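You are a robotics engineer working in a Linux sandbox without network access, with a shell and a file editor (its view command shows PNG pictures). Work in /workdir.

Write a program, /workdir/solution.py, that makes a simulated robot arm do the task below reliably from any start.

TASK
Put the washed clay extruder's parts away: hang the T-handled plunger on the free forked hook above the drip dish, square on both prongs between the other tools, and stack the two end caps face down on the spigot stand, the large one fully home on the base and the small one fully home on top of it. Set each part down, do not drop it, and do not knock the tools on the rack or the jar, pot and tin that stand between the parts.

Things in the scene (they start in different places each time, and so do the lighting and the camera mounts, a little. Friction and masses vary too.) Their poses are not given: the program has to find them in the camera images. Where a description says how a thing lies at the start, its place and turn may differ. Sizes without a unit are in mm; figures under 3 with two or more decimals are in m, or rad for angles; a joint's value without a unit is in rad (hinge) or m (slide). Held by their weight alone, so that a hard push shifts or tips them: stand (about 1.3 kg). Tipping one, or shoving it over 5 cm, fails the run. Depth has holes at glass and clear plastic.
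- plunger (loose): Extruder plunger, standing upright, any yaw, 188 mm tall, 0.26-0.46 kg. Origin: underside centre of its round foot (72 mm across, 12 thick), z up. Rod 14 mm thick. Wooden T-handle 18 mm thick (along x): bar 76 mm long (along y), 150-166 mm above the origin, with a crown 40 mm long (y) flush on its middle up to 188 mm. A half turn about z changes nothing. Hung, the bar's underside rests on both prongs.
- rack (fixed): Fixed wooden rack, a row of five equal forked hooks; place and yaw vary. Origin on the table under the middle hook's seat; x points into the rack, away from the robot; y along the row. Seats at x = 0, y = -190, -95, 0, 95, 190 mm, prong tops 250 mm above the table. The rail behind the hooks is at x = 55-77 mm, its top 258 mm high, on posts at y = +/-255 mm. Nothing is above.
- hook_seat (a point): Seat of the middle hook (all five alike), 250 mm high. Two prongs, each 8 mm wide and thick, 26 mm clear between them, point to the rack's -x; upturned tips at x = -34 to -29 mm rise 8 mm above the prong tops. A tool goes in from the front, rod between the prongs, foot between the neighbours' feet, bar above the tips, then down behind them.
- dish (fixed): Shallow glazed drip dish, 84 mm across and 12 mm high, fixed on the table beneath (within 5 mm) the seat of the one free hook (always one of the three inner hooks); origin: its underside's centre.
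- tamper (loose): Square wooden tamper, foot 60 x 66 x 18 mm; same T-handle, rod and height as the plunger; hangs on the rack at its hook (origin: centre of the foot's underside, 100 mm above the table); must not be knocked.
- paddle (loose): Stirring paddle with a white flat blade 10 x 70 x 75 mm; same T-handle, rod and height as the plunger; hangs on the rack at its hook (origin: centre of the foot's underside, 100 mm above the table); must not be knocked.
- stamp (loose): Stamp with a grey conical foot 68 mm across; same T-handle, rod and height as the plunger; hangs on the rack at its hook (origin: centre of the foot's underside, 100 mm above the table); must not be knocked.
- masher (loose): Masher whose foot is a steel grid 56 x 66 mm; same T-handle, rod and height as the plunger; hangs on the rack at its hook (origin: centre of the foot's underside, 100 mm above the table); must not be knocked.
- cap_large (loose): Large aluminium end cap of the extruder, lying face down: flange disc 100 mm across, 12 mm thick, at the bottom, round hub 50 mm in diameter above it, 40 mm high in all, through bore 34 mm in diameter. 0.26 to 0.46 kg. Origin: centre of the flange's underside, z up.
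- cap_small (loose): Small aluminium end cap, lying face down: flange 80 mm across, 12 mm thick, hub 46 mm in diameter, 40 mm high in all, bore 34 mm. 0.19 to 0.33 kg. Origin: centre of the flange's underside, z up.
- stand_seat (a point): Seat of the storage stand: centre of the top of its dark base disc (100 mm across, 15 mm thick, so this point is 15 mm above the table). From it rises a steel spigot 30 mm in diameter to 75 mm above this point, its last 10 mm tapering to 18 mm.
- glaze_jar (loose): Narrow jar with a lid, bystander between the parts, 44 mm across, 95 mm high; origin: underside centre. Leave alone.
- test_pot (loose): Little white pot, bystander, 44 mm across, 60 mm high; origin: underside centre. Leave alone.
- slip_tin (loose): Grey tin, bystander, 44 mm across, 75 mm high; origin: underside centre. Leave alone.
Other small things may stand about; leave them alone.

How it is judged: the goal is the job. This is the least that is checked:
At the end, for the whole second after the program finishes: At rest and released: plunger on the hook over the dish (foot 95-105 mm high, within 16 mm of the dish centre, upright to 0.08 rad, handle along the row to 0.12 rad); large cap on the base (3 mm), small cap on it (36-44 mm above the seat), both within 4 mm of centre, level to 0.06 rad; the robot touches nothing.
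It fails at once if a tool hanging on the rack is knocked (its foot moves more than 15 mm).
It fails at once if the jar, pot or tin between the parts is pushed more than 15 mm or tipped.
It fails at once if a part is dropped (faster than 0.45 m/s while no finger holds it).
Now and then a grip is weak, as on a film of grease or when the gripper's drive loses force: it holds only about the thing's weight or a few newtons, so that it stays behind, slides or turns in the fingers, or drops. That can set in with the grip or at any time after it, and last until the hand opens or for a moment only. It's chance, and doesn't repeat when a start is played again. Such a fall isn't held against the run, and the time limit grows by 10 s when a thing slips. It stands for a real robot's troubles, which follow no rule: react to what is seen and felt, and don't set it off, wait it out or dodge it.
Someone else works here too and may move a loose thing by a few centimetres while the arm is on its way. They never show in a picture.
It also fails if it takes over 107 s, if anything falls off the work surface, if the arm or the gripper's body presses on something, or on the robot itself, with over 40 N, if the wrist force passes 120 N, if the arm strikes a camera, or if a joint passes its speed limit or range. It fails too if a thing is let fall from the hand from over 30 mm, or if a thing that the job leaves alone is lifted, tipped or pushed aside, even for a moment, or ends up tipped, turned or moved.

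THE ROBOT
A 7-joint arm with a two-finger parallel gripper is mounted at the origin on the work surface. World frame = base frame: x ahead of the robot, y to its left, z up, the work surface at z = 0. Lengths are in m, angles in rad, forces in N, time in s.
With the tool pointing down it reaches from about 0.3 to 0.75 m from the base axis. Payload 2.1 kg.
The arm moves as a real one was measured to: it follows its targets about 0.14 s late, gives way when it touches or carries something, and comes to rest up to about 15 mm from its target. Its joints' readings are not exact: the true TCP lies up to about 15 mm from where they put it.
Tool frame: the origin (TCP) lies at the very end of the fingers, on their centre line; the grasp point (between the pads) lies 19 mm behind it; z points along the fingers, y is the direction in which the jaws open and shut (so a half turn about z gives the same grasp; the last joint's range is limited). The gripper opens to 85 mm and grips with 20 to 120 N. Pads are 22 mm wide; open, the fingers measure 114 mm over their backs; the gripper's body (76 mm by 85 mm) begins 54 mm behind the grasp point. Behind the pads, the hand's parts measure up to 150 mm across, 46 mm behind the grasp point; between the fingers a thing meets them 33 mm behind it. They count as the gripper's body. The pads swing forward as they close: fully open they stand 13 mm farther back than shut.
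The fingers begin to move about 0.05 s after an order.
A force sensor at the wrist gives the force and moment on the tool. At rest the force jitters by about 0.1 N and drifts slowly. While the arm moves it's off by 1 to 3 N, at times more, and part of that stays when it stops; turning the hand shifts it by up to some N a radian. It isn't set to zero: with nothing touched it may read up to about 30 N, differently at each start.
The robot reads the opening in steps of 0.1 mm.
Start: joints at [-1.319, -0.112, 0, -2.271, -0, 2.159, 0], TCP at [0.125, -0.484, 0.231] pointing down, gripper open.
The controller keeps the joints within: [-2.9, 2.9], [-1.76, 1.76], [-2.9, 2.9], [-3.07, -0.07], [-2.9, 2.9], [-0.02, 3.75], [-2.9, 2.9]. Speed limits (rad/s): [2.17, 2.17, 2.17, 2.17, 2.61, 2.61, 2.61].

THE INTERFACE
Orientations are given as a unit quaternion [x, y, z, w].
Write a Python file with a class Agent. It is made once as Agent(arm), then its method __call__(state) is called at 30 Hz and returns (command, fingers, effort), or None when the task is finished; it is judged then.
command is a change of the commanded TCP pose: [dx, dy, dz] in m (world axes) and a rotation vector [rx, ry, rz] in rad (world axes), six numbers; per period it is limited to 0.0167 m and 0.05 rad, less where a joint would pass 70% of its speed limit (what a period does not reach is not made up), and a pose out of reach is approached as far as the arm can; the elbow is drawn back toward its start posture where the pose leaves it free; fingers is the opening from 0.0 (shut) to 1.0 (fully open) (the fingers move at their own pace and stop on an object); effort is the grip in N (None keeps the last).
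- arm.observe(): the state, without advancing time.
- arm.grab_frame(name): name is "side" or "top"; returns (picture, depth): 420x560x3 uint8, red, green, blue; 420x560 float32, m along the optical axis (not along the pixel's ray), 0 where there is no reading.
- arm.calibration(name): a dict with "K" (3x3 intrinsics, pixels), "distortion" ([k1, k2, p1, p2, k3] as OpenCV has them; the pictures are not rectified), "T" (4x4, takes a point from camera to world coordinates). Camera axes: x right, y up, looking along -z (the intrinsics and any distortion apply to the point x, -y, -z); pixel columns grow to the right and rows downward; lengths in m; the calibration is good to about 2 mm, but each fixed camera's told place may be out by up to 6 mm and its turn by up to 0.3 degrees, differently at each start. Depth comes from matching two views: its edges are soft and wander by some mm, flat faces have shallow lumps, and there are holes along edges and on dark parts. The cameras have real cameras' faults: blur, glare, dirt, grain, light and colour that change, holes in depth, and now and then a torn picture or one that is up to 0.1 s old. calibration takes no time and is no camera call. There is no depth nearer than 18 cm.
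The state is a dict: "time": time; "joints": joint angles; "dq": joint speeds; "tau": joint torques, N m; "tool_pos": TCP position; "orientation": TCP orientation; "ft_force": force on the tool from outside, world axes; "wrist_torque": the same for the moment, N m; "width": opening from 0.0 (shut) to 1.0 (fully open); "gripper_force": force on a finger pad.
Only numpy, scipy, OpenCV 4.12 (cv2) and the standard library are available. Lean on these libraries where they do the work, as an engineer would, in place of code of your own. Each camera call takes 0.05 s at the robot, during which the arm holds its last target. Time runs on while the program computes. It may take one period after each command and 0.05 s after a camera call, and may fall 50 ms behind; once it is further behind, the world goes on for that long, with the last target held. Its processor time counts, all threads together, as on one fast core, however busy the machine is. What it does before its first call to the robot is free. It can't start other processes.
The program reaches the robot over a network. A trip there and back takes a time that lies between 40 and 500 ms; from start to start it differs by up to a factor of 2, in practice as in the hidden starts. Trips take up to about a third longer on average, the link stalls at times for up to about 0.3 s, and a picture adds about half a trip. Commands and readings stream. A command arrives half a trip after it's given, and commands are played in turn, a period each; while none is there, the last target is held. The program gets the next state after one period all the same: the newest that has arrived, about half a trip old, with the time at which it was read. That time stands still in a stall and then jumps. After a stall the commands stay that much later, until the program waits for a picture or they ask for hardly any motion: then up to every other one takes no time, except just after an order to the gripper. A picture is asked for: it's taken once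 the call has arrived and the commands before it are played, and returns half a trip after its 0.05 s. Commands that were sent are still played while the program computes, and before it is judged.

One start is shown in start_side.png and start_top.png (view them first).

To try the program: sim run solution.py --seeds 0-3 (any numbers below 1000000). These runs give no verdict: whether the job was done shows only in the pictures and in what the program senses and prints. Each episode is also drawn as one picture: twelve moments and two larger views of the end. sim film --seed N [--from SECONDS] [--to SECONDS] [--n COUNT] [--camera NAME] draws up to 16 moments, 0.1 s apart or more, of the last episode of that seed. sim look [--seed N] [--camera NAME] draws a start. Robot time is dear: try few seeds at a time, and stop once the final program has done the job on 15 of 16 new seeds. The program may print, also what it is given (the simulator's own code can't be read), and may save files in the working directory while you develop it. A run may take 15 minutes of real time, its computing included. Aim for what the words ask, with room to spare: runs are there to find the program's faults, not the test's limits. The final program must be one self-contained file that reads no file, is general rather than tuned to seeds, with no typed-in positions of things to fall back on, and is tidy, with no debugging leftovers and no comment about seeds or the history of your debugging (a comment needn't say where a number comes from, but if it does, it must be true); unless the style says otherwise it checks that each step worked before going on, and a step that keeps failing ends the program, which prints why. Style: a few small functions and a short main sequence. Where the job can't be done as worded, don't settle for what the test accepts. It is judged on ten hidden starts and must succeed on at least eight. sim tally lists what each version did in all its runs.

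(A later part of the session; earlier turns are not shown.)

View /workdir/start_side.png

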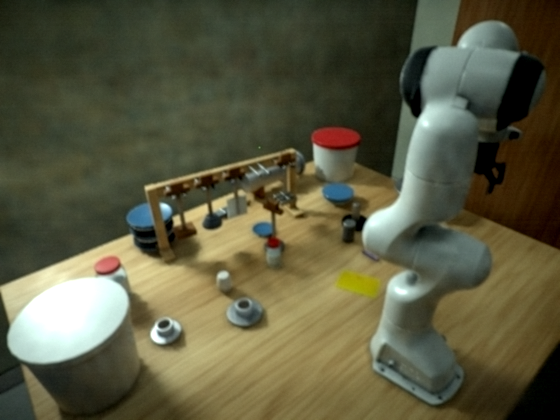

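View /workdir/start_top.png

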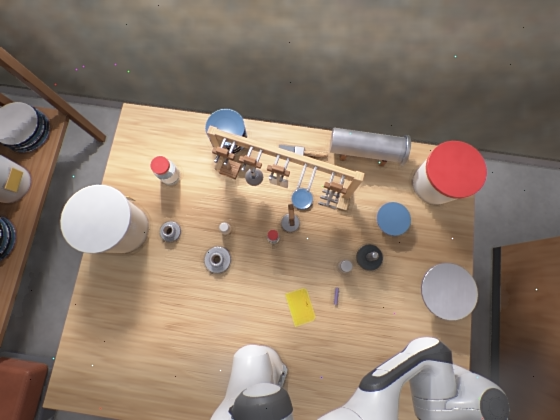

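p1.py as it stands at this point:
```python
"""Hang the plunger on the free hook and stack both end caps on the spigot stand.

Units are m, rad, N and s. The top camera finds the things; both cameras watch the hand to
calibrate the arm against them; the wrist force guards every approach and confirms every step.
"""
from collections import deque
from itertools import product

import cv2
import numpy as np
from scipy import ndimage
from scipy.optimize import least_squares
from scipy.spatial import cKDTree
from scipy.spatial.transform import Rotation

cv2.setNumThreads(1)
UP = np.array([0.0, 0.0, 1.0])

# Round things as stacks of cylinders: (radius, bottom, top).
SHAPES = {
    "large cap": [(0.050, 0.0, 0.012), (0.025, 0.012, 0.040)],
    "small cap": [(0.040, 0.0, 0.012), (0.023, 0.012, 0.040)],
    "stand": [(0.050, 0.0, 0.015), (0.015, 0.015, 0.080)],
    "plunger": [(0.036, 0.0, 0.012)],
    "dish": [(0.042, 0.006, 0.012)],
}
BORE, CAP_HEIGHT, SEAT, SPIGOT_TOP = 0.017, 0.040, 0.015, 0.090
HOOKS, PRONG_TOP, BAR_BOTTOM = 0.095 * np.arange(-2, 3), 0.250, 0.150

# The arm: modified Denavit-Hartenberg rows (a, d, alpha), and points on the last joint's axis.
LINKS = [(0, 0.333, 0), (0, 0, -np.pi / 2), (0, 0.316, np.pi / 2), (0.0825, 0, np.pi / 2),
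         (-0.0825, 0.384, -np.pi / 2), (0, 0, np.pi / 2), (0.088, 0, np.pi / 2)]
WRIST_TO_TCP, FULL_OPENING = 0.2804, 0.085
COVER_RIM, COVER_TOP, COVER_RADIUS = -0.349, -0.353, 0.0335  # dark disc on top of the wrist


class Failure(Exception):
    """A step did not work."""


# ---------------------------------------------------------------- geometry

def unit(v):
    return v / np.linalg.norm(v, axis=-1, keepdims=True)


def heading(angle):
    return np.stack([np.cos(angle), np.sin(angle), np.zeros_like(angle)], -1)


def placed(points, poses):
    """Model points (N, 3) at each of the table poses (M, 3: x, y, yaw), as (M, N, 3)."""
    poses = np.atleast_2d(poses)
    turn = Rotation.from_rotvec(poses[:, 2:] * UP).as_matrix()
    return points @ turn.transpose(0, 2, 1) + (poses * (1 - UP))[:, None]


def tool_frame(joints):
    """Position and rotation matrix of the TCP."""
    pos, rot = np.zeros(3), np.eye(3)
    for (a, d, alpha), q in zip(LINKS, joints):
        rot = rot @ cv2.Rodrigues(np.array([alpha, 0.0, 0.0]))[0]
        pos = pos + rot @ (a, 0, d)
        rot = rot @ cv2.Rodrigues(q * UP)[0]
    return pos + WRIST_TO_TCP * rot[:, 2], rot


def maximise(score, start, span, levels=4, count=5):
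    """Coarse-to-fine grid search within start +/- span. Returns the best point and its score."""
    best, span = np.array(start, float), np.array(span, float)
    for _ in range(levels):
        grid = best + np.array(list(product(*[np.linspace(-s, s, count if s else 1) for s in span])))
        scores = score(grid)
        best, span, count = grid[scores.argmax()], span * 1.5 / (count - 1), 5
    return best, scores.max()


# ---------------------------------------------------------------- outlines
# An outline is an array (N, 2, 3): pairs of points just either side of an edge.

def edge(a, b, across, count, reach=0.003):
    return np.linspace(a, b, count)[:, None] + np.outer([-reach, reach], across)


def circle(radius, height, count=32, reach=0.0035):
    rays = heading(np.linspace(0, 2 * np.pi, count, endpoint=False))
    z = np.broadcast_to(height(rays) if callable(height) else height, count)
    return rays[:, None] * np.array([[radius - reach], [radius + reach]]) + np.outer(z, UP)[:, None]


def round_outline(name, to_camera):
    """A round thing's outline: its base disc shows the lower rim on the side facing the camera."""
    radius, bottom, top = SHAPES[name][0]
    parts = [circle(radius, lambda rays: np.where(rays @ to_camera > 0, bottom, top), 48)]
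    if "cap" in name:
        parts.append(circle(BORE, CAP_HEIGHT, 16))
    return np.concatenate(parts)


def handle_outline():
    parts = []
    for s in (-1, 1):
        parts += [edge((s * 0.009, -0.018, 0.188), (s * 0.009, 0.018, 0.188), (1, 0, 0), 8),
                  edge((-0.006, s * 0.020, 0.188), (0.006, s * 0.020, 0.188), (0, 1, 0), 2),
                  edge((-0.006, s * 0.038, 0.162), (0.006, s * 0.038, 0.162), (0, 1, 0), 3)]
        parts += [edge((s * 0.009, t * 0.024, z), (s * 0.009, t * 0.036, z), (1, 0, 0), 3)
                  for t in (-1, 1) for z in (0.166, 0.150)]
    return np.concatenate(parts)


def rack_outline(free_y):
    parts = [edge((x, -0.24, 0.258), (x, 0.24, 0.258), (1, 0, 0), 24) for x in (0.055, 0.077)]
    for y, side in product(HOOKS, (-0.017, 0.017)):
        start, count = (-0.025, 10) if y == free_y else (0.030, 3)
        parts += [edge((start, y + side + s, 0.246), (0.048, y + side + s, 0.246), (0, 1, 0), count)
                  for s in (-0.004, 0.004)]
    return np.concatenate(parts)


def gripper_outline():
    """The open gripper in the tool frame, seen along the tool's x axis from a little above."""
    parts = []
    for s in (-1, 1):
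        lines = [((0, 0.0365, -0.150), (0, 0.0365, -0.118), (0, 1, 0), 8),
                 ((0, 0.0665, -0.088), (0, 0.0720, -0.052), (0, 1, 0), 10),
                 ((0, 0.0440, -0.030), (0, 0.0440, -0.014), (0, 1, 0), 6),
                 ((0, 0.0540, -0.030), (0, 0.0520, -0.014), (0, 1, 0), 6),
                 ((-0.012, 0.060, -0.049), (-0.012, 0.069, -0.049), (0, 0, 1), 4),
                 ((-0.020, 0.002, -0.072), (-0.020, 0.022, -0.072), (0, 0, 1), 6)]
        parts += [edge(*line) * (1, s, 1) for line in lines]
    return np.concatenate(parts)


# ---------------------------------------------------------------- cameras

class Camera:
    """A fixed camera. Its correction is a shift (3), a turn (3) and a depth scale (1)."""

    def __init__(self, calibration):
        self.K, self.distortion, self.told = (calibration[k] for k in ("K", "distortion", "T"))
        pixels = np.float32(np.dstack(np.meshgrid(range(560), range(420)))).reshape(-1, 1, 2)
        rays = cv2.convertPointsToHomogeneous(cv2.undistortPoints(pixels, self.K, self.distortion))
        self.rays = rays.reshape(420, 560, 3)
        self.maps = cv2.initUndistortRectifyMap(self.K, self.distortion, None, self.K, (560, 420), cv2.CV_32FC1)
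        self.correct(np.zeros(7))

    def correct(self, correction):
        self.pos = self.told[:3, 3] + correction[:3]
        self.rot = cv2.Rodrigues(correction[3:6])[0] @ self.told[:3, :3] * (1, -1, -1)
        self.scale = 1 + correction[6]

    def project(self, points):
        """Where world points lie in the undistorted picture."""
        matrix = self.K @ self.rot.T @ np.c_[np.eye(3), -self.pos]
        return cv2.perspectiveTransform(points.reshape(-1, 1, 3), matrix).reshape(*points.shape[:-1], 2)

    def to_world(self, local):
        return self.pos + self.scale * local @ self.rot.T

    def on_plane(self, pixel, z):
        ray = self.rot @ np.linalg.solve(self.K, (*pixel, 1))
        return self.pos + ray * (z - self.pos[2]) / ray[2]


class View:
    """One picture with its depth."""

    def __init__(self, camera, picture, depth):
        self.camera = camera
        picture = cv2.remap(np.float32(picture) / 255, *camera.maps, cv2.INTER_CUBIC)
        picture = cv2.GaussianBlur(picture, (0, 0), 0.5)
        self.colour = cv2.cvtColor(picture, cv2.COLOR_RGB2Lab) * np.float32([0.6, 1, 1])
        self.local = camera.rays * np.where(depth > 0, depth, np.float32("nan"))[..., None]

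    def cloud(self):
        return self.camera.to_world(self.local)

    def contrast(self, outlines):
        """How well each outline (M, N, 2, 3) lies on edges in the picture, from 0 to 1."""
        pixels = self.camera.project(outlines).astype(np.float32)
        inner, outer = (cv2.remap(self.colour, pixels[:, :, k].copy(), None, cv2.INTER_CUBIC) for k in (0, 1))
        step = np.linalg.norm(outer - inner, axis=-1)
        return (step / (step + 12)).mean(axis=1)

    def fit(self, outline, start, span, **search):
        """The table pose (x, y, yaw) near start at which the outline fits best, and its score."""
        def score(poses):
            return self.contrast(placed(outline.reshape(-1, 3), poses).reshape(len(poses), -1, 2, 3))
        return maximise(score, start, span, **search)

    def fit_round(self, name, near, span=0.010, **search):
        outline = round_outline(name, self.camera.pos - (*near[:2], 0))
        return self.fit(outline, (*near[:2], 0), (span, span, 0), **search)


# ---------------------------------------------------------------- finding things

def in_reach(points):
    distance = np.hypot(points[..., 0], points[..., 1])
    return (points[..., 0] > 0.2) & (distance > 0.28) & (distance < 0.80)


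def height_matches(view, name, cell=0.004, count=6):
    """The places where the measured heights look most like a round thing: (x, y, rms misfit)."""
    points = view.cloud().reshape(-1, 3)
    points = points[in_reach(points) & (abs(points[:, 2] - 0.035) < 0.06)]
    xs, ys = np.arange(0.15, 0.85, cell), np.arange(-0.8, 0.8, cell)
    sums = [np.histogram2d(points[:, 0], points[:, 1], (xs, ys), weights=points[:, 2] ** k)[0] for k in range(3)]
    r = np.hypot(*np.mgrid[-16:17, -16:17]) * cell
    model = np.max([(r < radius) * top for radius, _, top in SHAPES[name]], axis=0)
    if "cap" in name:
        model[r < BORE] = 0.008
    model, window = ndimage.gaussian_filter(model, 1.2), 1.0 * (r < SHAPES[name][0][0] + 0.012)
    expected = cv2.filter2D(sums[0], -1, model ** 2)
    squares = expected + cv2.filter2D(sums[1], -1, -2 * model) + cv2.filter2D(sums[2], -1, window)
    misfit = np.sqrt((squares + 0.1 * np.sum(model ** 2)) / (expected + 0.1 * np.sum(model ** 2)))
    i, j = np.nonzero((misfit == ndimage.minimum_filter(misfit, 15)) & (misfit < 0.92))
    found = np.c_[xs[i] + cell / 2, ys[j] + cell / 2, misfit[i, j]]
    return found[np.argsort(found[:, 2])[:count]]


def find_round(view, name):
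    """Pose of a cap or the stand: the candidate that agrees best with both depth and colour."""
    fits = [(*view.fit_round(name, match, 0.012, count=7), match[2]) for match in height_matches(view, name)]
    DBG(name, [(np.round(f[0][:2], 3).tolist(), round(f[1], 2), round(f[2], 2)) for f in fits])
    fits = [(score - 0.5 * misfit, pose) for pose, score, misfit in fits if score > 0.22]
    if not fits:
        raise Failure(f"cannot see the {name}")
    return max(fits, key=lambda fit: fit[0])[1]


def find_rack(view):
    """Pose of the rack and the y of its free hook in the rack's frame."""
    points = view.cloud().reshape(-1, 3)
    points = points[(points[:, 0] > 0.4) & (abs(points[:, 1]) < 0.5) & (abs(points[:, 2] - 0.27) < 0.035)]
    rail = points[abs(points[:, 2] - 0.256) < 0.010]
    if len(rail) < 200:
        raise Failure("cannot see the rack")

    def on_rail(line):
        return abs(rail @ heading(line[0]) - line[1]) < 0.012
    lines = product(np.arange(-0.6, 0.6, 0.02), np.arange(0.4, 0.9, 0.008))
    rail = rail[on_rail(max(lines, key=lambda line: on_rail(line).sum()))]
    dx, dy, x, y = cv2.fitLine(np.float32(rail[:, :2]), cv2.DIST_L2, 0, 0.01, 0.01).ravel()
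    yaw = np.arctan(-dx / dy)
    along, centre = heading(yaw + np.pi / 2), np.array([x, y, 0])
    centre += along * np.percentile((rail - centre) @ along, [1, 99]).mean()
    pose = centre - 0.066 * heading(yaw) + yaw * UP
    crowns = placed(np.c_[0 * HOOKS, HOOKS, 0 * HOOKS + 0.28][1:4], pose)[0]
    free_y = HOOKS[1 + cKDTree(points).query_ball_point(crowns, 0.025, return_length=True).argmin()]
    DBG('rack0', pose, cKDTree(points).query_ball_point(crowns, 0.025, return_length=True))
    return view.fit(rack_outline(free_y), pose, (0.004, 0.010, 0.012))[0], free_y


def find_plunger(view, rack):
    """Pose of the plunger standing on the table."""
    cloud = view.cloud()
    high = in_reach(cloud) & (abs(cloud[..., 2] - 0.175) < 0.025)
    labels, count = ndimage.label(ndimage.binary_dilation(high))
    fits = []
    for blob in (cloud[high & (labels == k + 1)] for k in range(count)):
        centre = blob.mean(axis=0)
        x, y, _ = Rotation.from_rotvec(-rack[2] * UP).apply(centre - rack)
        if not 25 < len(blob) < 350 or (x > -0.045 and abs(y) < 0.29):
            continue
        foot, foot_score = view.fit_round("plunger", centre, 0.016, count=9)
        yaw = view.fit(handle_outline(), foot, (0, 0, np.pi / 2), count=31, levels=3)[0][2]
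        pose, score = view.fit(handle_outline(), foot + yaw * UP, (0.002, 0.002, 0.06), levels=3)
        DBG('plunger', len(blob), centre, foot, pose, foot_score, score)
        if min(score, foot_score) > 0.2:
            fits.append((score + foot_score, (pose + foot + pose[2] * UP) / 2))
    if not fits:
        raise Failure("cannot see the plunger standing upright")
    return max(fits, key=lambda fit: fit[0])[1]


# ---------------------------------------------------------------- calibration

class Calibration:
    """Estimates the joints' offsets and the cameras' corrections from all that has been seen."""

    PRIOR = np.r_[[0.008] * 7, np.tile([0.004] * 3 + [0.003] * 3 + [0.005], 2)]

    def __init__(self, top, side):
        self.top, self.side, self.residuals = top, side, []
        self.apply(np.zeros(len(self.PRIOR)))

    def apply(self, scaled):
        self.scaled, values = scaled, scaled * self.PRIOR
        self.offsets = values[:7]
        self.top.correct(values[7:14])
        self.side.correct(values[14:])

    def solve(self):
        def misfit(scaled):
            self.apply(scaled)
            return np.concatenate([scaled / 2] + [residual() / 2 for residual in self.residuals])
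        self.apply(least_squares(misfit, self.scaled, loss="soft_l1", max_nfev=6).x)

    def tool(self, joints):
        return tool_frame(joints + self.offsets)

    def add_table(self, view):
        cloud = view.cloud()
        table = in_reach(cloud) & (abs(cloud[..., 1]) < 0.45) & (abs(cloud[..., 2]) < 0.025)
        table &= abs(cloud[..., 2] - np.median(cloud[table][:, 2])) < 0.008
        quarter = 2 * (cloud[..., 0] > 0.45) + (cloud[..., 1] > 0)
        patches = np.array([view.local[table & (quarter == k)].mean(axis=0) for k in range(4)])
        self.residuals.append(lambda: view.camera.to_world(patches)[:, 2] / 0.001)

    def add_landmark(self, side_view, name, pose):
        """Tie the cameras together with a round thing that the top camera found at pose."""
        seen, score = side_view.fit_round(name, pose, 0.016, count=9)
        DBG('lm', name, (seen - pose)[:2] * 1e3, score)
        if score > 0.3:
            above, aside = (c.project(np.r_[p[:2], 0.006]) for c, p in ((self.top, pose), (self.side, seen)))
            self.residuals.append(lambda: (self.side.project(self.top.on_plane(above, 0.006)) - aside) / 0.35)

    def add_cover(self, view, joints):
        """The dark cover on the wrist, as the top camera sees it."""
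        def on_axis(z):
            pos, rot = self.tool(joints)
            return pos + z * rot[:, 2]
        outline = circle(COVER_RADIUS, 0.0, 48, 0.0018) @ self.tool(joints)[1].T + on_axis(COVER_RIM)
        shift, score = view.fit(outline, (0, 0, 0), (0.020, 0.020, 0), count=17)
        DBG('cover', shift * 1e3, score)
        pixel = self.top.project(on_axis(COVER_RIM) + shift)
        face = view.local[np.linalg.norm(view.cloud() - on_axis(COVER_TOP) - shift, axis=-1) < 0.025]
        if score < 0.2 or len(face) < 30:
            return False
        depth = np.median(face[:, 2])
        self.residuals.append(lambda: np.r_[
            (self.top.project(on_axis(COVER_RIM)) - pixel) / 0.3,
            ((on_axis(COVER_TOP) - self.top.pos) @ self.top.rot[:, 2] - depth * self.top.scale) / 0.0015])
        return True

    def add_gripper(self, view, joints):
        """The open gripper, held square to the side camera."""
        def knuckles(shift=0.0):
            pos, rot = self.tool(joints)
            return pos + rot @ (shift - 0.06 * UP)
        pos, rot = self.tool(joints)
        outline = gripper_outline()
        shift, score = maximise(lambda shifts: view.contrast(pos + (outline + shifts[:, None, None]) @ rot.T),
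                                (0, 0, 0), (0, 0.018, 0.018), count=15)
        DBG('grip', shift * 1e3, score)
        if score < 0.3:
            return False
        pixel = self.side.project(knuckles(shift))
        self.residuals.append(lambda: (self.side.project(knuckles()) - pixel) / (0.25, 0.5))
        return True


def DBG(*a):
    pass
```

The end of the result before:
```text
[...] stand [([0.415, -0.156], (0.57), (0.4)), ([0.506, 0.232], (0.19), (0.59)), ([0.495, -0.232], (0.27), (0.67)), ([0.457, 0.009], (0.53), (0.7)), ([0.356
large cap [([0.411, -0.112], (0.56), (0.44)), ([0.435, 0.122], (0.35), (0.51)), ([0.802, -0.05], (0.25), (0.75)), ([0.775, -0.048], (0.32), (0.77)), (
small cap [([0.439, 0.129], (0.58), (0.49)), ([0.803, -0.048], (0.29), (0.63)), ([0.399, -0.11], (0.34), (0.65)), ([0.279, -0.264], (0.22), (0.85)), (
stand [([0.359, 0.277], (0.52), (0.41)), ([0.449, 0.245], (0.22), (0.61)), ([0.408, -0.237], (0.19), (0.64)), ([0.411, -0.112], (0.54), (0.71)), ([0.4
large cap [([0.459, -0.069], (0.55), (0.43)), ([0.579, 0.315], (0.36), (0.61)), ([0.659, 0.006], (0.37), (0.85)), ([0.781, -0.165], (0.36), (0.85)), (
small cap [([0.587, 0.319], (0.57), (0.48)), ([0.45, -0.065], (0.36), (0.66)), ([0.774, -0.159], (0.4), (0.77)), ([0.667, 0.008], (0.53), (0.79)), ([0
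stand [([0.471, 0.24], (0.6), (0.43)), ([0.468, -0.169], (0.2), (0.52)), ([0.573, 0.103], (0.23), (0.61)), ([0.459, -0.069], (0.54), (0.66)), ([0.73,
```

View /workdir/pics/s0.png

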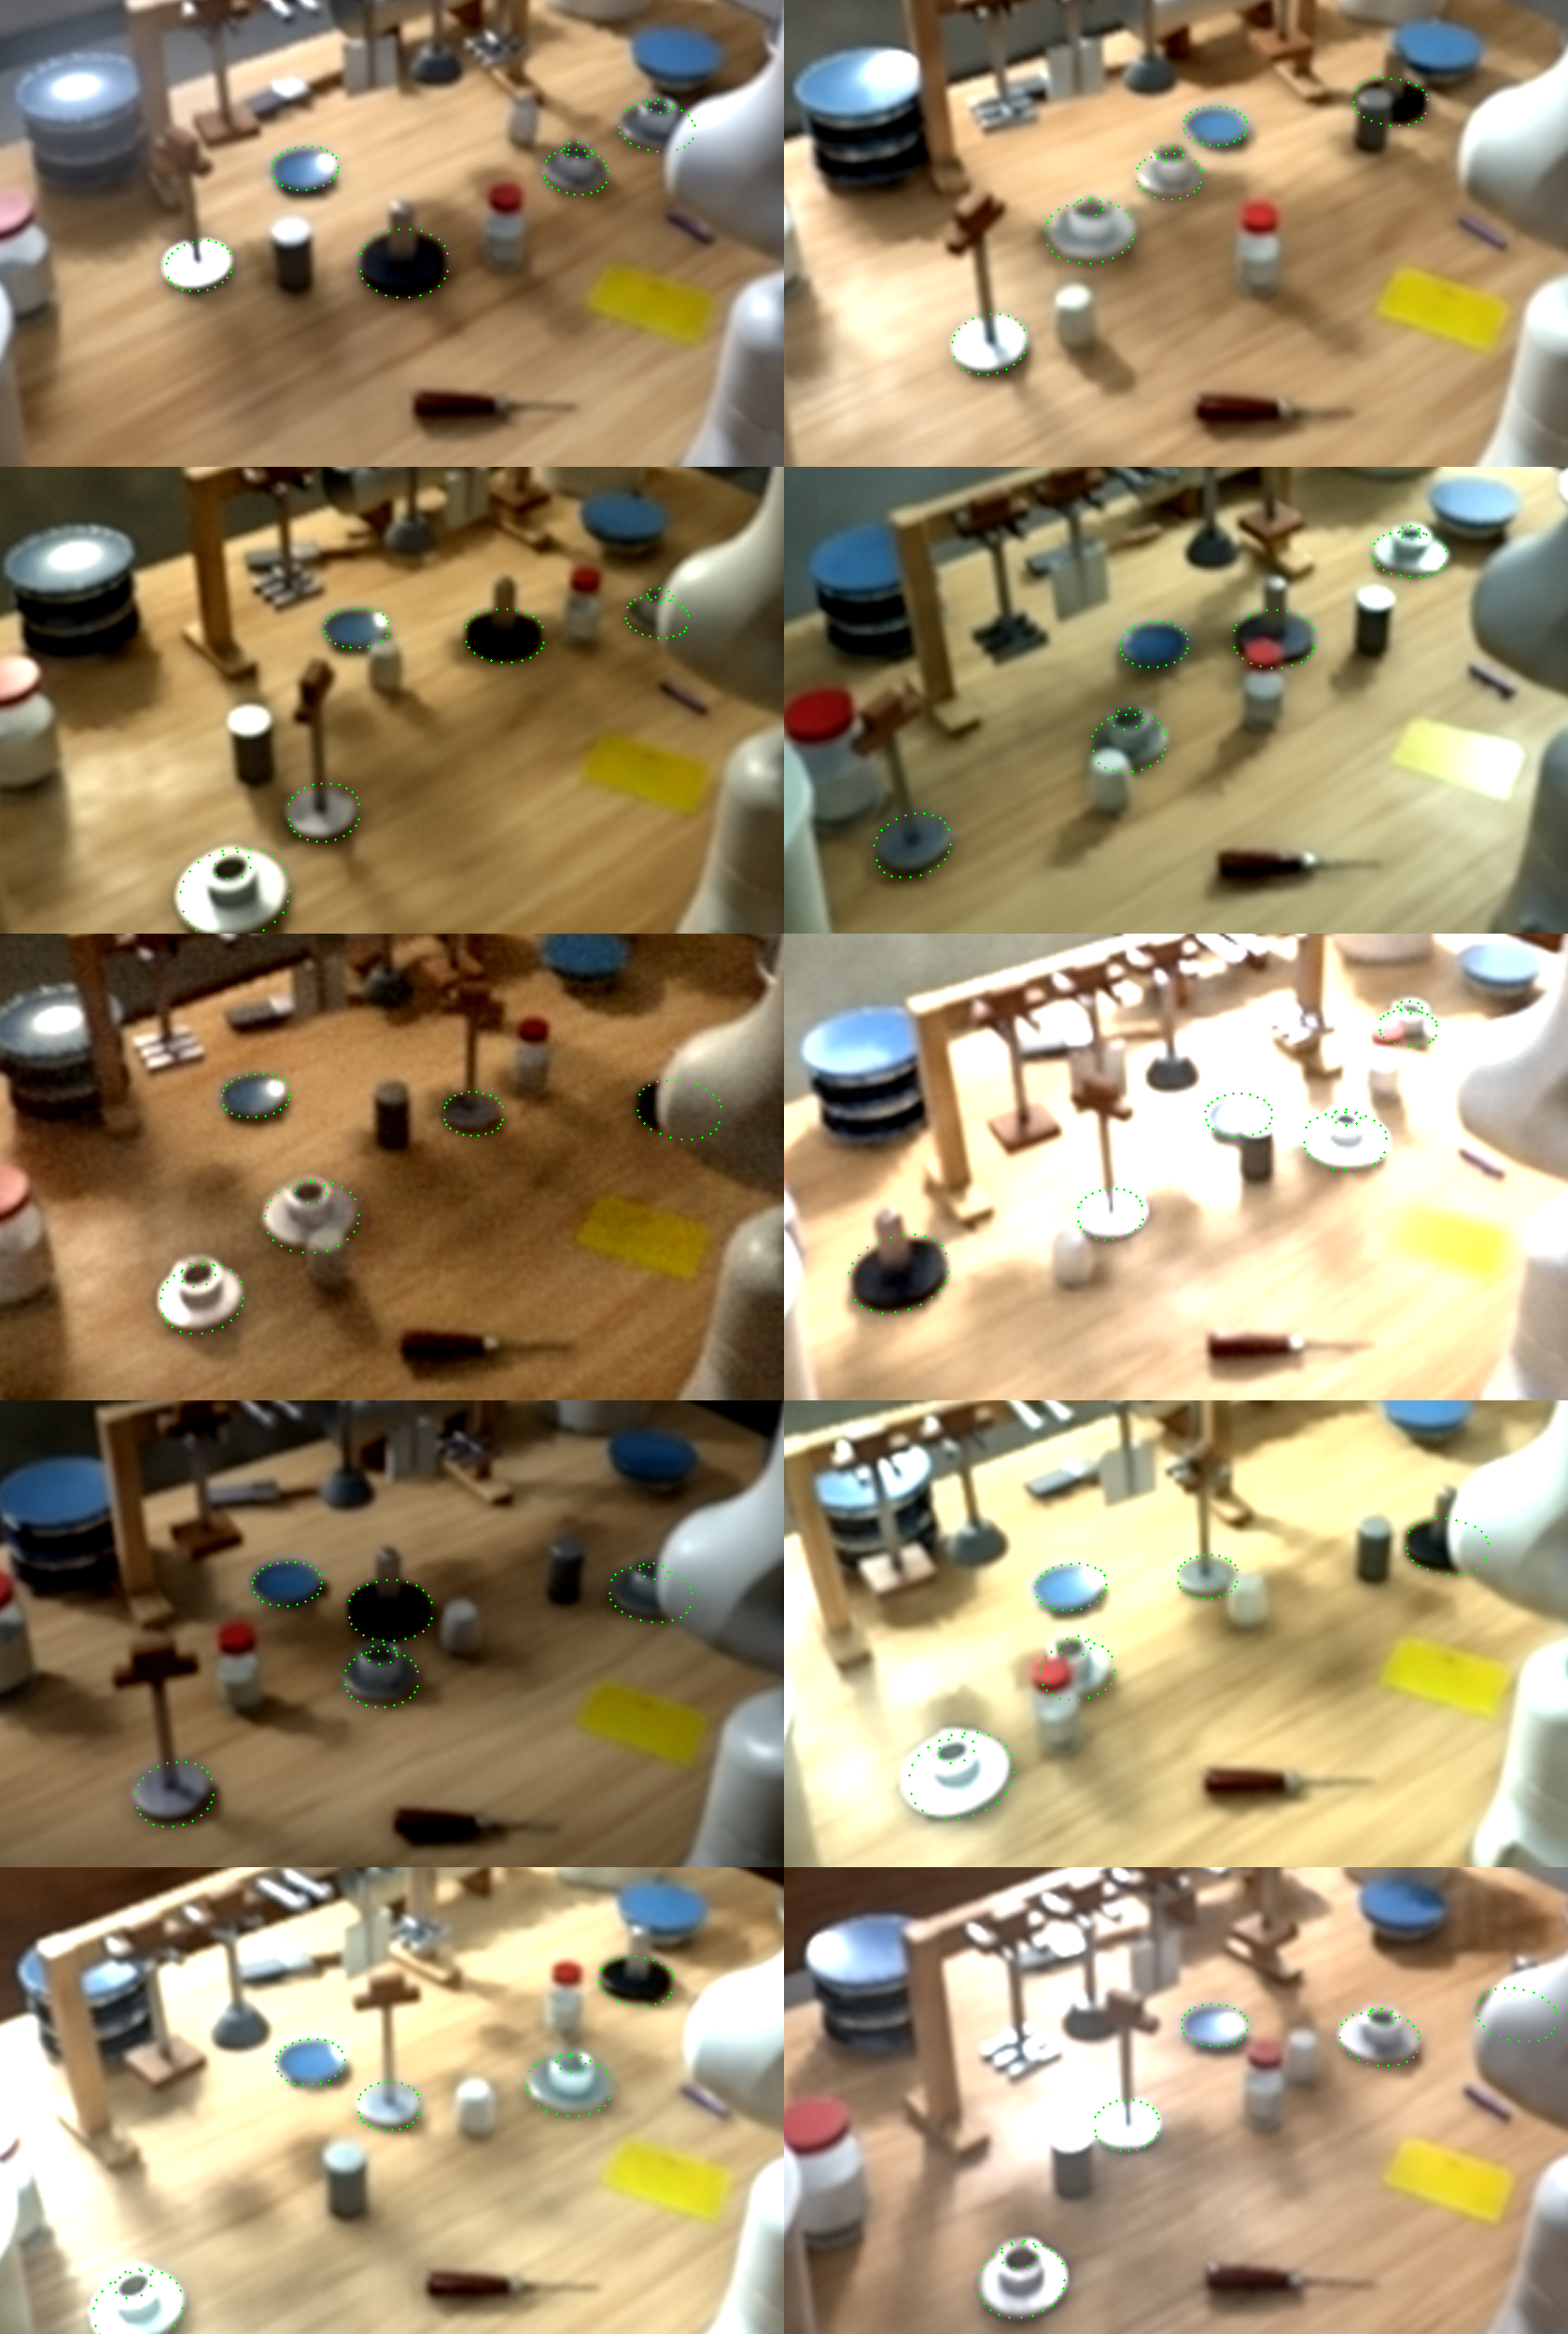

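```bash
cd /workdir; python3 - <<'E'
s=open('p1.py').read()
a=s.index('def find_round('); b=s.index('def find_rack(')
s=s[:a]+'''def dark_spots(view, count=6):
    """The places on the table that are darkest against their surroundings: (x, y, brightness)."""
    light = view.colour[..., 0]
    shade = cv2.blur(light, (19, 19)) / (cv2.blur(light, (61, 61)) + 1)
    rows, cols = np.nonzero((shade == ndimage.minimum_filter(shade, 21)) & (shade < 0.9))
    found = np.array([view.camera.on_plane((u, v), SEAT) * (1 - UP) + shade[v, u] * UP for v, u in zip(rows, cols)])
    found = found[in_reach(found) & ~(view.cloud()[rows, cols, 2] > 0.3)]
    return found[np.argsort(found[:, 2])[:count]]


def find_round(view, name):
    """Pose of a cap or the bare stand: the candidate whose outline fits best."""
    matches = dark_spots(view, 10) if name == "stand" else height_matches(view, name)
    fits = [(*view.fit_round(name, match, 0.016, count=9), match[2]) for match in matches]
    DBG(name, sorted([(round(float(f[1]-.7*f[2]),2),np.round(f[0][:2], 3).tolist(), round(float(f[1]), 2), round(float(f[2]), 2)) for f in fits])[::-1][:3])
    fits = [(score - 0.7 * misfit, pose) for pose, score, misfit in fits if score > 0.3]
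    if not fits:
        raise Failure(f"cannot see the {name}")
    return max(fits, key=lambda fit: fit[0])[1]


'''+s[b:]
s=s.replace('''    if "cap" in name:
        model[r < BORE] = 0.008''','''    model[r < BORE] = 0.008''').replace('(0.015, 0.015, 0.080)','(0.015, 0.015, 0.080)')
s=s.replace('''        parts.append(circle(BORE, CAP_HEIGHT, 16))
''','''        parts.append(circle(BORE, CAP_HEIGHT, 16))
    across = unit(np.cross(UP, to_camera))
    for radius, bottom, top in SHAPES[name][1:] if unit(to_camera)[2] < 0.8 else []:
        parts += [edge(s * radius * across + (bottom + 0.008) * UP, s * radius * across + (top - 0.004) * UP,
                       across, min(int((top - bottom) / 0.006), 12)) for s in (-1, 1)]
''').replace('"plunger": [(0.036, 0.0, 0.012)]','"plunger": [(0.036, 0.0, 0.012), (0.007, 0.012, 0.140)]')
s=s.replace('''        return self.fit(outline, (*near[:2], 0), (span, span, 0), **search)
''','''        return self.fit(outline, (*near[:2], 0), (span, span, 0), **search)

    def hidden(self, points):
        """Which of the points lie behind something much nearer to the camera."""
        pixels = cv2.projectPoints((points - self.camera.pos) @ self.camera.rot, np.zeros(3), np.zeros(3),
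                                   self.camera.K, self.camera.distortion)[0][:, 0]
        depth = ndimage.map_coordinates(self.local[..., 2], pixels.T[::-1], order=0)
        return depth < (points - self.camera.pos) @ self.camera.rot[:, 2] - 0.06
''')
s=s.replace("        if score > 0.3:\n            above","        if score > 0.3 and side_view.hidden(circle(SHAPES[name][0][0], 0.01)[:, 1] + pose * (1 - UP)).mean() < 0.1:\n            above")
s=s.replace("max_nfev=6","ftol=1e-3, max_nfev=15")
open('p1.py','w').write(s)
E
OMP_NUM_THREADS=1 python3 t1.py all 2>&1 | sed 's/np.float[36][24]//g' > o.txt; grep -E '^[0-9]|Err|Fail' o.txt | sed 's/.*near//';  grep -E '^(stand)' o.txt | awk 'NR%2'
cat > t2.py <<'E'
import pickle,glob,sys,time,p1
from p1 import *
np.set_printoptions(suppress=True,linewidth=220,precision=1)
def dbg(*a):
    if a[0] in('cover','grip'): print('   ',*a,end='')
p1.DBG=dbg
for f in sorted(glob.glob('data/e3*')):
    d=pickle.load(open(f,'rb'))
    top,side=Camera(d['cal']['top']),Camera(d['cal']['side']); c=Calibration(top,side)
    v,s=View(top,*d['fr'][0][1]),View(side,*d['fr'][0][2]); c.add_table(v); c.add_table(s); c.solve()
    rack,fy=find_rack(v); P={n:find_round(v,n) for n in('large cap','small cap','stand')}; P['plunger']=find_plunger(v,rack)
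    seat=placed(np.array([[0,fy,0]]),rack)[0,0]; P['dish']=v.fit_round('dish',seat)[0]
    for n in P: c.add_landmark(s,n,P[n])
    c.solve(); n0=len(c.residuals)
    for i,(sa,a,b,sb) in enumerate(d['fr']):
        if i==0: continue
        c.add_cover(View(top,*a),sa['joints'])
        if i not in(3,4,7): c.add_gripper(View(side,*b),sb['joints'])
        print()
    t=time.time(); c.solve(); print(time.time()-t,c.scaled*c.PRIOR*1e3)
    print([r().round(1).tolist() for r in c.residuals[:n0]])
    print([r().round(1).tolist() for r in c.residuals[n0:] if len(r())==3])
    print([r().round(1).tolist() for r in c.residuals[n0:] if len(r())==2])
E
OMP_NUM_THREADS=1 python3 t2.py
```

```text
 [('plunger', [-108.0, 272.0])] res [ 0.2  0.3 -0.2 -0.6  0.6  2.1 -0.3 -1.8]
 [('small cap', [-75.0, 6.0]), ('stand', [-43.0, -344.0])] res [ 0.3 -2.   0.7  1.5  0.2  1.6 -1.7 -2.1]
 [] res [ 0.5 -0.2 -0.2 -0.3  0.3  2.7 -0.7 -2.4]
 [('large cap', [-49.0, -395.0]), ('stand', [-82.0, -121.0])] res [-0.8  1.9 -0.5  0.5  0.1 -0.1  1.1 -2. ]
 [] res [-0.6  0.6  1.   2.5  0.2 -1.  -0.4 -5.4]
 [('small cap', [34.0, -412.0]), ('stand', [-28.0, 358.0]), ('plunger', [-73.0, 129.0])] res [ 0.1 -1.6 -0.2  2.2]
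 [] res [ 1.3  0.7  0.4 -1.2 -0.1 -0.1 -1.8  0.4]
 [('plunger', [-70.0, -152.0])] res [ 2.1  2.3 -0.3 -1.3 -1.5 -1. ]
 [] res [-0.4 -0.1  1.5  0.5  1.  -0.4 -0.1  2.7 -4.2 -3.5]
 [('plunger', [-77.0, 110.0])] res [ 0.1 -1.7 -0.5  0.7  0.1  0.7  0.5 -0.7]
 [] res [ 1.   1.1 -0.5  1.5 -0.3 -2.  -0.1 -1.8]
 [('small cap', [-95.0, 322.0]), ('stand', [-94.0, -33.0])] res [ 0.8  2.3 -0.7 -2.6]
 [('small cap', [-109.0, 69.0]), ('stand', [-25.0, -148.0])] res [-0.5  0.1  0.3  2.2 -0.1 -1.7  0.6 -0.7]
 [] res [-0.4  1.5 -0.1  0.4  0.4 -8. ]
 [('plunger', [-98.0, 277.0])] res [-2.6  1.3  0.2 -0.3  1.3  1.1  0.3 -9.4]
 [] res [ 0.1 -0.  -0.4  2.6  0.3 -4.6]
 [('large cap', [11.0, -362.0]), ('small cap', [-91.0, -274.0]), ('plunger', [-90.0, -55.0])] res [ 0.4  1.   1.1  1.8  0.4 -0.8 -3.  -1. ]
 [] res [ 1.4 -0.   0.   0.  -0.6  6.1 -0.9 -3.2]
 [] res [-0.2  3.   1.  -1.4  0.6  2.4 -2.1 -9. ]
 [('small cap', [-75.0, 0.0])] res [ 0.5  1.  -0.6  0.5  1.2  0.2 -1.4 -1.7]
 [('stand', [-96.0, -15.0]), ('plunger', [-26.0, -431.0])] res [ 0.2  2.   0.9  0.6 -0.  -1.1 -1.4 -1.7]
 [('plunger', [-61.0, -294.0])] res [ 0.   1.1  0.3 -0.8 -0.5 -1.1]
 [('small cap', [-32.0, 482.0]), ('stand', [-69.0, -209.0]), ('plunger', [-60.0, 264.0])] res [ 0.4  2.7  0.  -1.4 -0.4 -0.8]
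 [('large cap', [-76.0, -416.0]), ('plunger', [-107.0, -122.0])] res [ 0.4  2.7 -0.2  0.1  1.   2.2  0.1 -4.6 -1.5 -3.4]
 [('large cap', [-74.0, 130.0]), ('stand', [-47.0, 436.0])] res [-0.   1.6  0.3  3.5  0.5 -1.7 -1.1 -2. ]
 [] res [-0.9  3.1 -1.2 -1.9  0.9  2.2  1.3 -4.9]
 [] res [ 0.7  1.6 -0.   0.8  0.2 -1.8  1.1  3.5 -3.8 -6.4]
 [('small cap', [-98.0, 398.0])] res [ 0.5  0.7 -0.1  0.3 -0.4 -1.7]
stand [(0.24, [0.445, 0.075], 0.57, 0.48), (-0.07, [0.671, -0.12], 0.39, 0.66), (-0.15, [0.667, -0.26], 0.35, 0.72)]
stand [(0.27, [0.557, -0.356], 0.6, 0.48), (-0.11, [0.703, -0.043], 0.38, 0.71), (-0.18, [0.678, -0.272], 0.34, 0.75)]
stand [(0.3, [0.514, -0.155], 0.59, 0.41), (-0.08, [0.339, 0.33], 0.46, 0.78), (-0.11, [0.681, -0.1], 0.37, 0.68)]
stand [(0.15, [0.506, -0.088], 0.6, 0.63), (-0.11, [0.599, 0.472], 0.41, 0.74), (-0.11, [0.599, 0.036], 0.39, 0.72)]
stand [(0.21, [0.349, -0.305], 0.55, 0.49), (-0.09, [0.592, 0.475], 0.43, 0.74), (-0.13, [0.701, -0.108], 0.37, 0.71)]
stand [(0.17, [0.552, 0.376], 0.58, 0.59), (-0.09, [0.579, 0.007], 0.39, 0.68), (-0.15, [0.602, 0.22], 0.36, 0.73)]
stand [(0.24, [0.537, 0.003], 0.58, 0.49), (-0.03, [0.705, 0.199], 0.4, 0.61), (-0.04, [0.697, -0.007], 0.41, 0.64)]
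stand [(0.29, [0.388, -0.282], 0.62, 0.47), (-0.08, [0.744, 0.243], 0.41, 0.71), (-0.09, [0.671, 0.251], 0.39, 0.68)]
stand [(0.3, [0.511, -0.365], 0.6, 0.43), (-0.14, [0.646, 0.212], 0.37, 0.72), (-0.15, [0.702, -0.121], 0.38, 0.76)]
stand [(0.32, [0.389, -0.405], 0.67, 0.51), (-0.09, [0.589, 0.479], 0.46, 0.78), (-0.1, [0.613, 0.156], 0.45, 0.78)]
stand [(0.24, [0.397, -0.291], 0.59, 0.49), (-0.08, [0.712, -0.057], 0.41, 0.7), (-0.15, [0.699, -0.279], 0.39, 0.77)]
stand [(0.15, [0.484, -0.073], 0.6, 0.65), (-0.15, [0.624, 0.441], 0.41, 0.8), (-0.15, [0.602, -0.177], 0.39, 0.76)]
stand [(0.17, [0.521, -0.202], 0.54, 0.53), (-0.08, [0.594, -0.048], 0.39, 0.67), (-0.18, [0.632, 0.159], 0.33, 0.72)]
stand [(0.18, [0.44, -0.344], 0.58, 0.57), (-0.14, [0.73, 0.145], 0.39, 0.75), (-0.15, [0.741, 0.271], 0.36, 0.73)]
stand [(0.2, [0.471, -0.198], 0.58, 0.55), (-0.01, [0.463, -0.339], 0.54, 0.79), (-0.08, [0.709, -0.149], 0.38, 0.66)]
stand [(0.05, [0.473, 0.202], 0.51, 0.66), (-0.09, [0.661, -0.174], 0.36, 0.66), (-0.11, [0.701, 0.059], 0.37, 0.69)]
stand [(0.18, [0.363, 0.245], 0.57, 0.56), (-0.12, [0.575, -0.151], 0.36, 0.7), (-0.14, [0.579, 0.189], 0.37, 0.73)]
stand [(0.25, [0.423, -0.142], 0.59, 0.48), (-0.05, [0.698, -0.023], 0.4, 0.64), (-0.12, [0.716, 0.179], 0.36, 0.68)]
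stand [(0.26, [0.526, 0.405], 0.66, 0.56), (-0.15, [0.675, -0.031], 0.41, 0.8), (-0.17, [0.66, -0.244], 0.41, 0.82)]
stand [(0.21, [0.437, -0.327], 0.54, 0.48), (-0.09, [0.677, -0.079], 0.38, 0.67), (-0.18, [0.651, -0.279], 0.32, 0.71)]
stand [(0.18, [0.522, 0.043], 0.59, 0.59), (-0.1, [0.592, 0.469], 0.46, 0.8), (-0.11, [0.65, 0.284], 0.37, 0.69)]
stand [(0.2, [0.524, -0.086], 0.56, 0.52), (-0.07, [0.697, -0.072], 0.42, 0.69), (-0.21, [0.679, -0.23], 0.31, 0.75)]
stand [(0.28, [0.54, -0.299], 0.56, 0.4), (-0.06, [0.627, 0.125], 0.35, 0.59), (-0.1, [0.568, 0.38], 0.31, 0.59)]
stand [(0.24, [0.506, 0.434], 0.57, 0.47), (-0.08, [0.697, 0.026], 0.39, 0.67), (-0.15, [0.748, 0.271], 0.3, 0.64)]
stand [(0.25, [0.539, 0.318], 0.59, 0.48), (-0.11, [0.637, 0.449], 0.41, 0.73), (-0.13, [0.629, -0.226], 0.36, 0.7)]
stand [(0.2, [0.415, -0.157], 0.57, 0.52), (-0.06, [0.657, -0.192], 0.42, 0.68), (-0.09, [0.682, 0.117], 0.38, 0.67)]
stand [(0.14, [0.359, 0.277], 0.53, 0.56), (-0.07, [0.616, 0.051], 0.38, 0.65), (-0.15, [0.648, -0.155], 0.35, 0.72)]
stand [(0.15, [0.465, 0.24], 0.52, 0.53), (-0.13, [0.696, -0.079], 0.39, 0.75), (-0.2, [0.766, -0.068], 0.36, 0.8)]
    cover [ 1.8 -1.4  0. ] 0.5591872    grip [ 0.   0.2 -0.7] 0.49620542
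    cover [ 3.2 -1.9  0. ] 0.61754376    grip [ 0.   1.  -2.6] 0.63054836
    cover [ 3.6 -1.8  0. ] 0.65237874
    cover [ 5.4 -1.9  0. ] 0.60092646
    cover [ 8.  -0.8  0. ] 0.532862    grip [ 0.   2.4 -6.3] 0.6778797
    cover [ 8.9 -2.1  0. ] 0.5617325    grip [ 0.   3.4 -5. ] 0.590351
    cover [ 8.6 -1.9  0. ] 0.56492347
    cover [12.4 -0.1  0. ] 0.37919736    grip [ 0.   1.1 -0.3] 0.5084096
    cover [ 8.3 -2.9  0. ] 0.5387499    grip [0.  1.4 1.1] 0.41264287
    cover [ 4.6 -3.   0. ] 0.53440243    grip [0.  3.5 3.4] 0.39526454
    cover [ 5.1 -1.6  0. ] 0.5813946    grip [ 0.   1.7 -2.9] 0.65375334
3.5128839015960693 [  0.1   0.4  -8.5 -11.2  -7.4   6.8  -0.   -8.   -3.   -7.4   1.5  -1.5   0.5  -7.9  -1.3   1.1  -1.2  -2.7  -3.1  -0.2  -7.1]
[[-1.3, 0.2, 0.0, 0.1], [-0.2, -0.2, 0.5, -0.5], [0.8, -2.3], [0.5, 1.0], [2.3, 1.0], [-1.9, -3.1]]
[[0.3, -0.9, -0.0], [-0.2, -0.6, 0.3], [-0.3, -0.3, -0.2], [-0.0, 0.1, 0.5], [1.5, 1.2, 0.2], [-1.7, -0.5, 0.8], [-1.3, -1.0, 1.4], [1.6, 2.8, -0.1], [0.1, 1.0, -0.4], [0.9, 0.0, -1.2], [0.1, -0.4, 0.4]]
[[0.9, 0.7], [0.2, 1.3], [-0.7, 2.6], [-1.6, 1.1], [1.4, -1.5], [0.7, -1.3], [-1.8, -2.2], [-0.7, 1.3]]
    cover [-4.6  0.6  0. ] 0.48889828    grip [0.  3.2 7.8] 0.5435747
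    cover [-4.4  0.5  0. ] 0.6076992    grip [0.  2.8 4.2] 0.654558
    cover [-4.8  1.4  0. ] 0.59703875
    cover [-4.1  0.7  0. ] 0.63965076
    cover [-3.3  0.6  0. ] 0.659391    grip [0.  4.9 1.4] 0.61954087
    cover [-2.6  0.7  0. ] 0.5926138    grip [0.  4.2 1.4] 0.6545884
    cover [-2.9  0.7  0. ] 0.5988337
    cover [-0.4  2.4  0. ] 0.48793146    grip [0.  3.8 3.8] 0.6092181
    cover [-2.   1.3  0. ] 0.5610495    grip [0.  3.4 5.4] 0.6266844
    cover [-1.9  0.2  0. ] 0.46330658    grip [0.  3.4 7.4] 0.59739196
    cover [-4.4  1.2  0. ] 0.64112884    grip [0.  3.4 3.2] 0.60085815
2.4870080947875977 [  3.7  -0.   -6.5 -10.2  -8.3   3.5  -0.    1.5  -4.   -3.3  -1.9   0.1   2.1  -3.4   0.9   2.4  -2.4   0.9  -1.6  -1.2  -6.6]
[[-0.7, 0.8, -0.3, 0.6], [-0.5, -0.7, 0.7, 0.2], [-2.8, 2.5], [-0.5, -0.2], [1.3, -1.7], [1.0, -1.8]]
[[-0.7, -0.5, -1.0], [-0.6, -0.3, 0.3], [0.4, -1.1, 0.3], [-0.0, -0.4, -0.2], [-0.1, -0.2, 0.1], [-0.2, 0.0, 0.1], [-0.2, -0.3, 0.7], [0.8, 2.0, -0.5], [0.7, -0.1, -0.6], [0.2, 1.3, -1.8], [0.3, -1.0, 0.7]]
[[0.2, -1.1], [0.8, 0.8], [-1.1, 1.8], [0.2, 1.4], [-0.6, 0.0], [0.2, -0.3], [0.1, -1.1], [0.2, 1.2]]
    cover [ 5.7 -0.8  0. ] 0.51995915    grip [ 0.  -3.2  0.7] 0.5687136
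    cover [ 6.5 -0.8  0. ] 0.58072275    grip [ 0.  -2.2 -1.1] 0.60576725
    cover [5.9 0.5 0. ] 0.63336796
    cover [6.9 0.  0. ] 0.65076804
    cover [7.7 0.2 0. ] 0.62228805    grip [ 0.  -0.5 -5.6] 0.70466995
    cover [9.2 0.2 0. ] 0.56469077    grip [ 0.   0.6 -5. ] 0.56888723
    cover [8.5 1.1 0. ] 0.58028287
    cover [11.6  2.7  0. ] 0.5007275    grip [ 0.  -1.7 -2.3] 0.4313159
    cover [9.6 0.3 0. ] 0.5408017    grip [ 0.  -2.3  1. ] 0.39379025
    cover [4.9 0.9 0. ] 0.50803447    grip [ 0.  -2.7  1.3] 0.59623206
    cover [6.8 0.7 0. ] 0.6386991    grip [ 0.  -1.8 -1.5] 0.6324212
3.4716553688049316 [ 1.5  1.4 -5.1 -7.6 -2.8  1.5  0.  -5.9 -1.5 -7.7  1.7  0.8  1.5 -0.7 -3.9 -1.1 -5.1 -2.5  2.1 -3.2 -5. ]
[[-0.9, 0.3, -0.2, 0.5], [0.2, -1.1, 0.7, -0.1], [0.1, -0.3], [0.6, -1.2], [1.3, 2.3], [-0.3, -1.8]]
[[-1.0, 0.6, 0.6], [-1.1, 0.7, -1.1], [0.4, -0.4, -0.9], [-0.2, -0.2, 0.6], [-0.4, -0.5, 1.0], [-1.4, 0.2, -0.1], [-0.0, -0.7, -0.1], [1.7, 2.7, 0.0], [0.3, 1.4, -0.1], [3.1, -3.7, 0.2], [0.5, -0.4, 0.2]]
[[0.1, -0.2], [-0.5, 0.4], [-0.9, 2.2], [-1.3, 1.3], [1.4, 0.0], [0.5, -1.2], [-0.0, -0.7], [-0.1, 0.3]]
```

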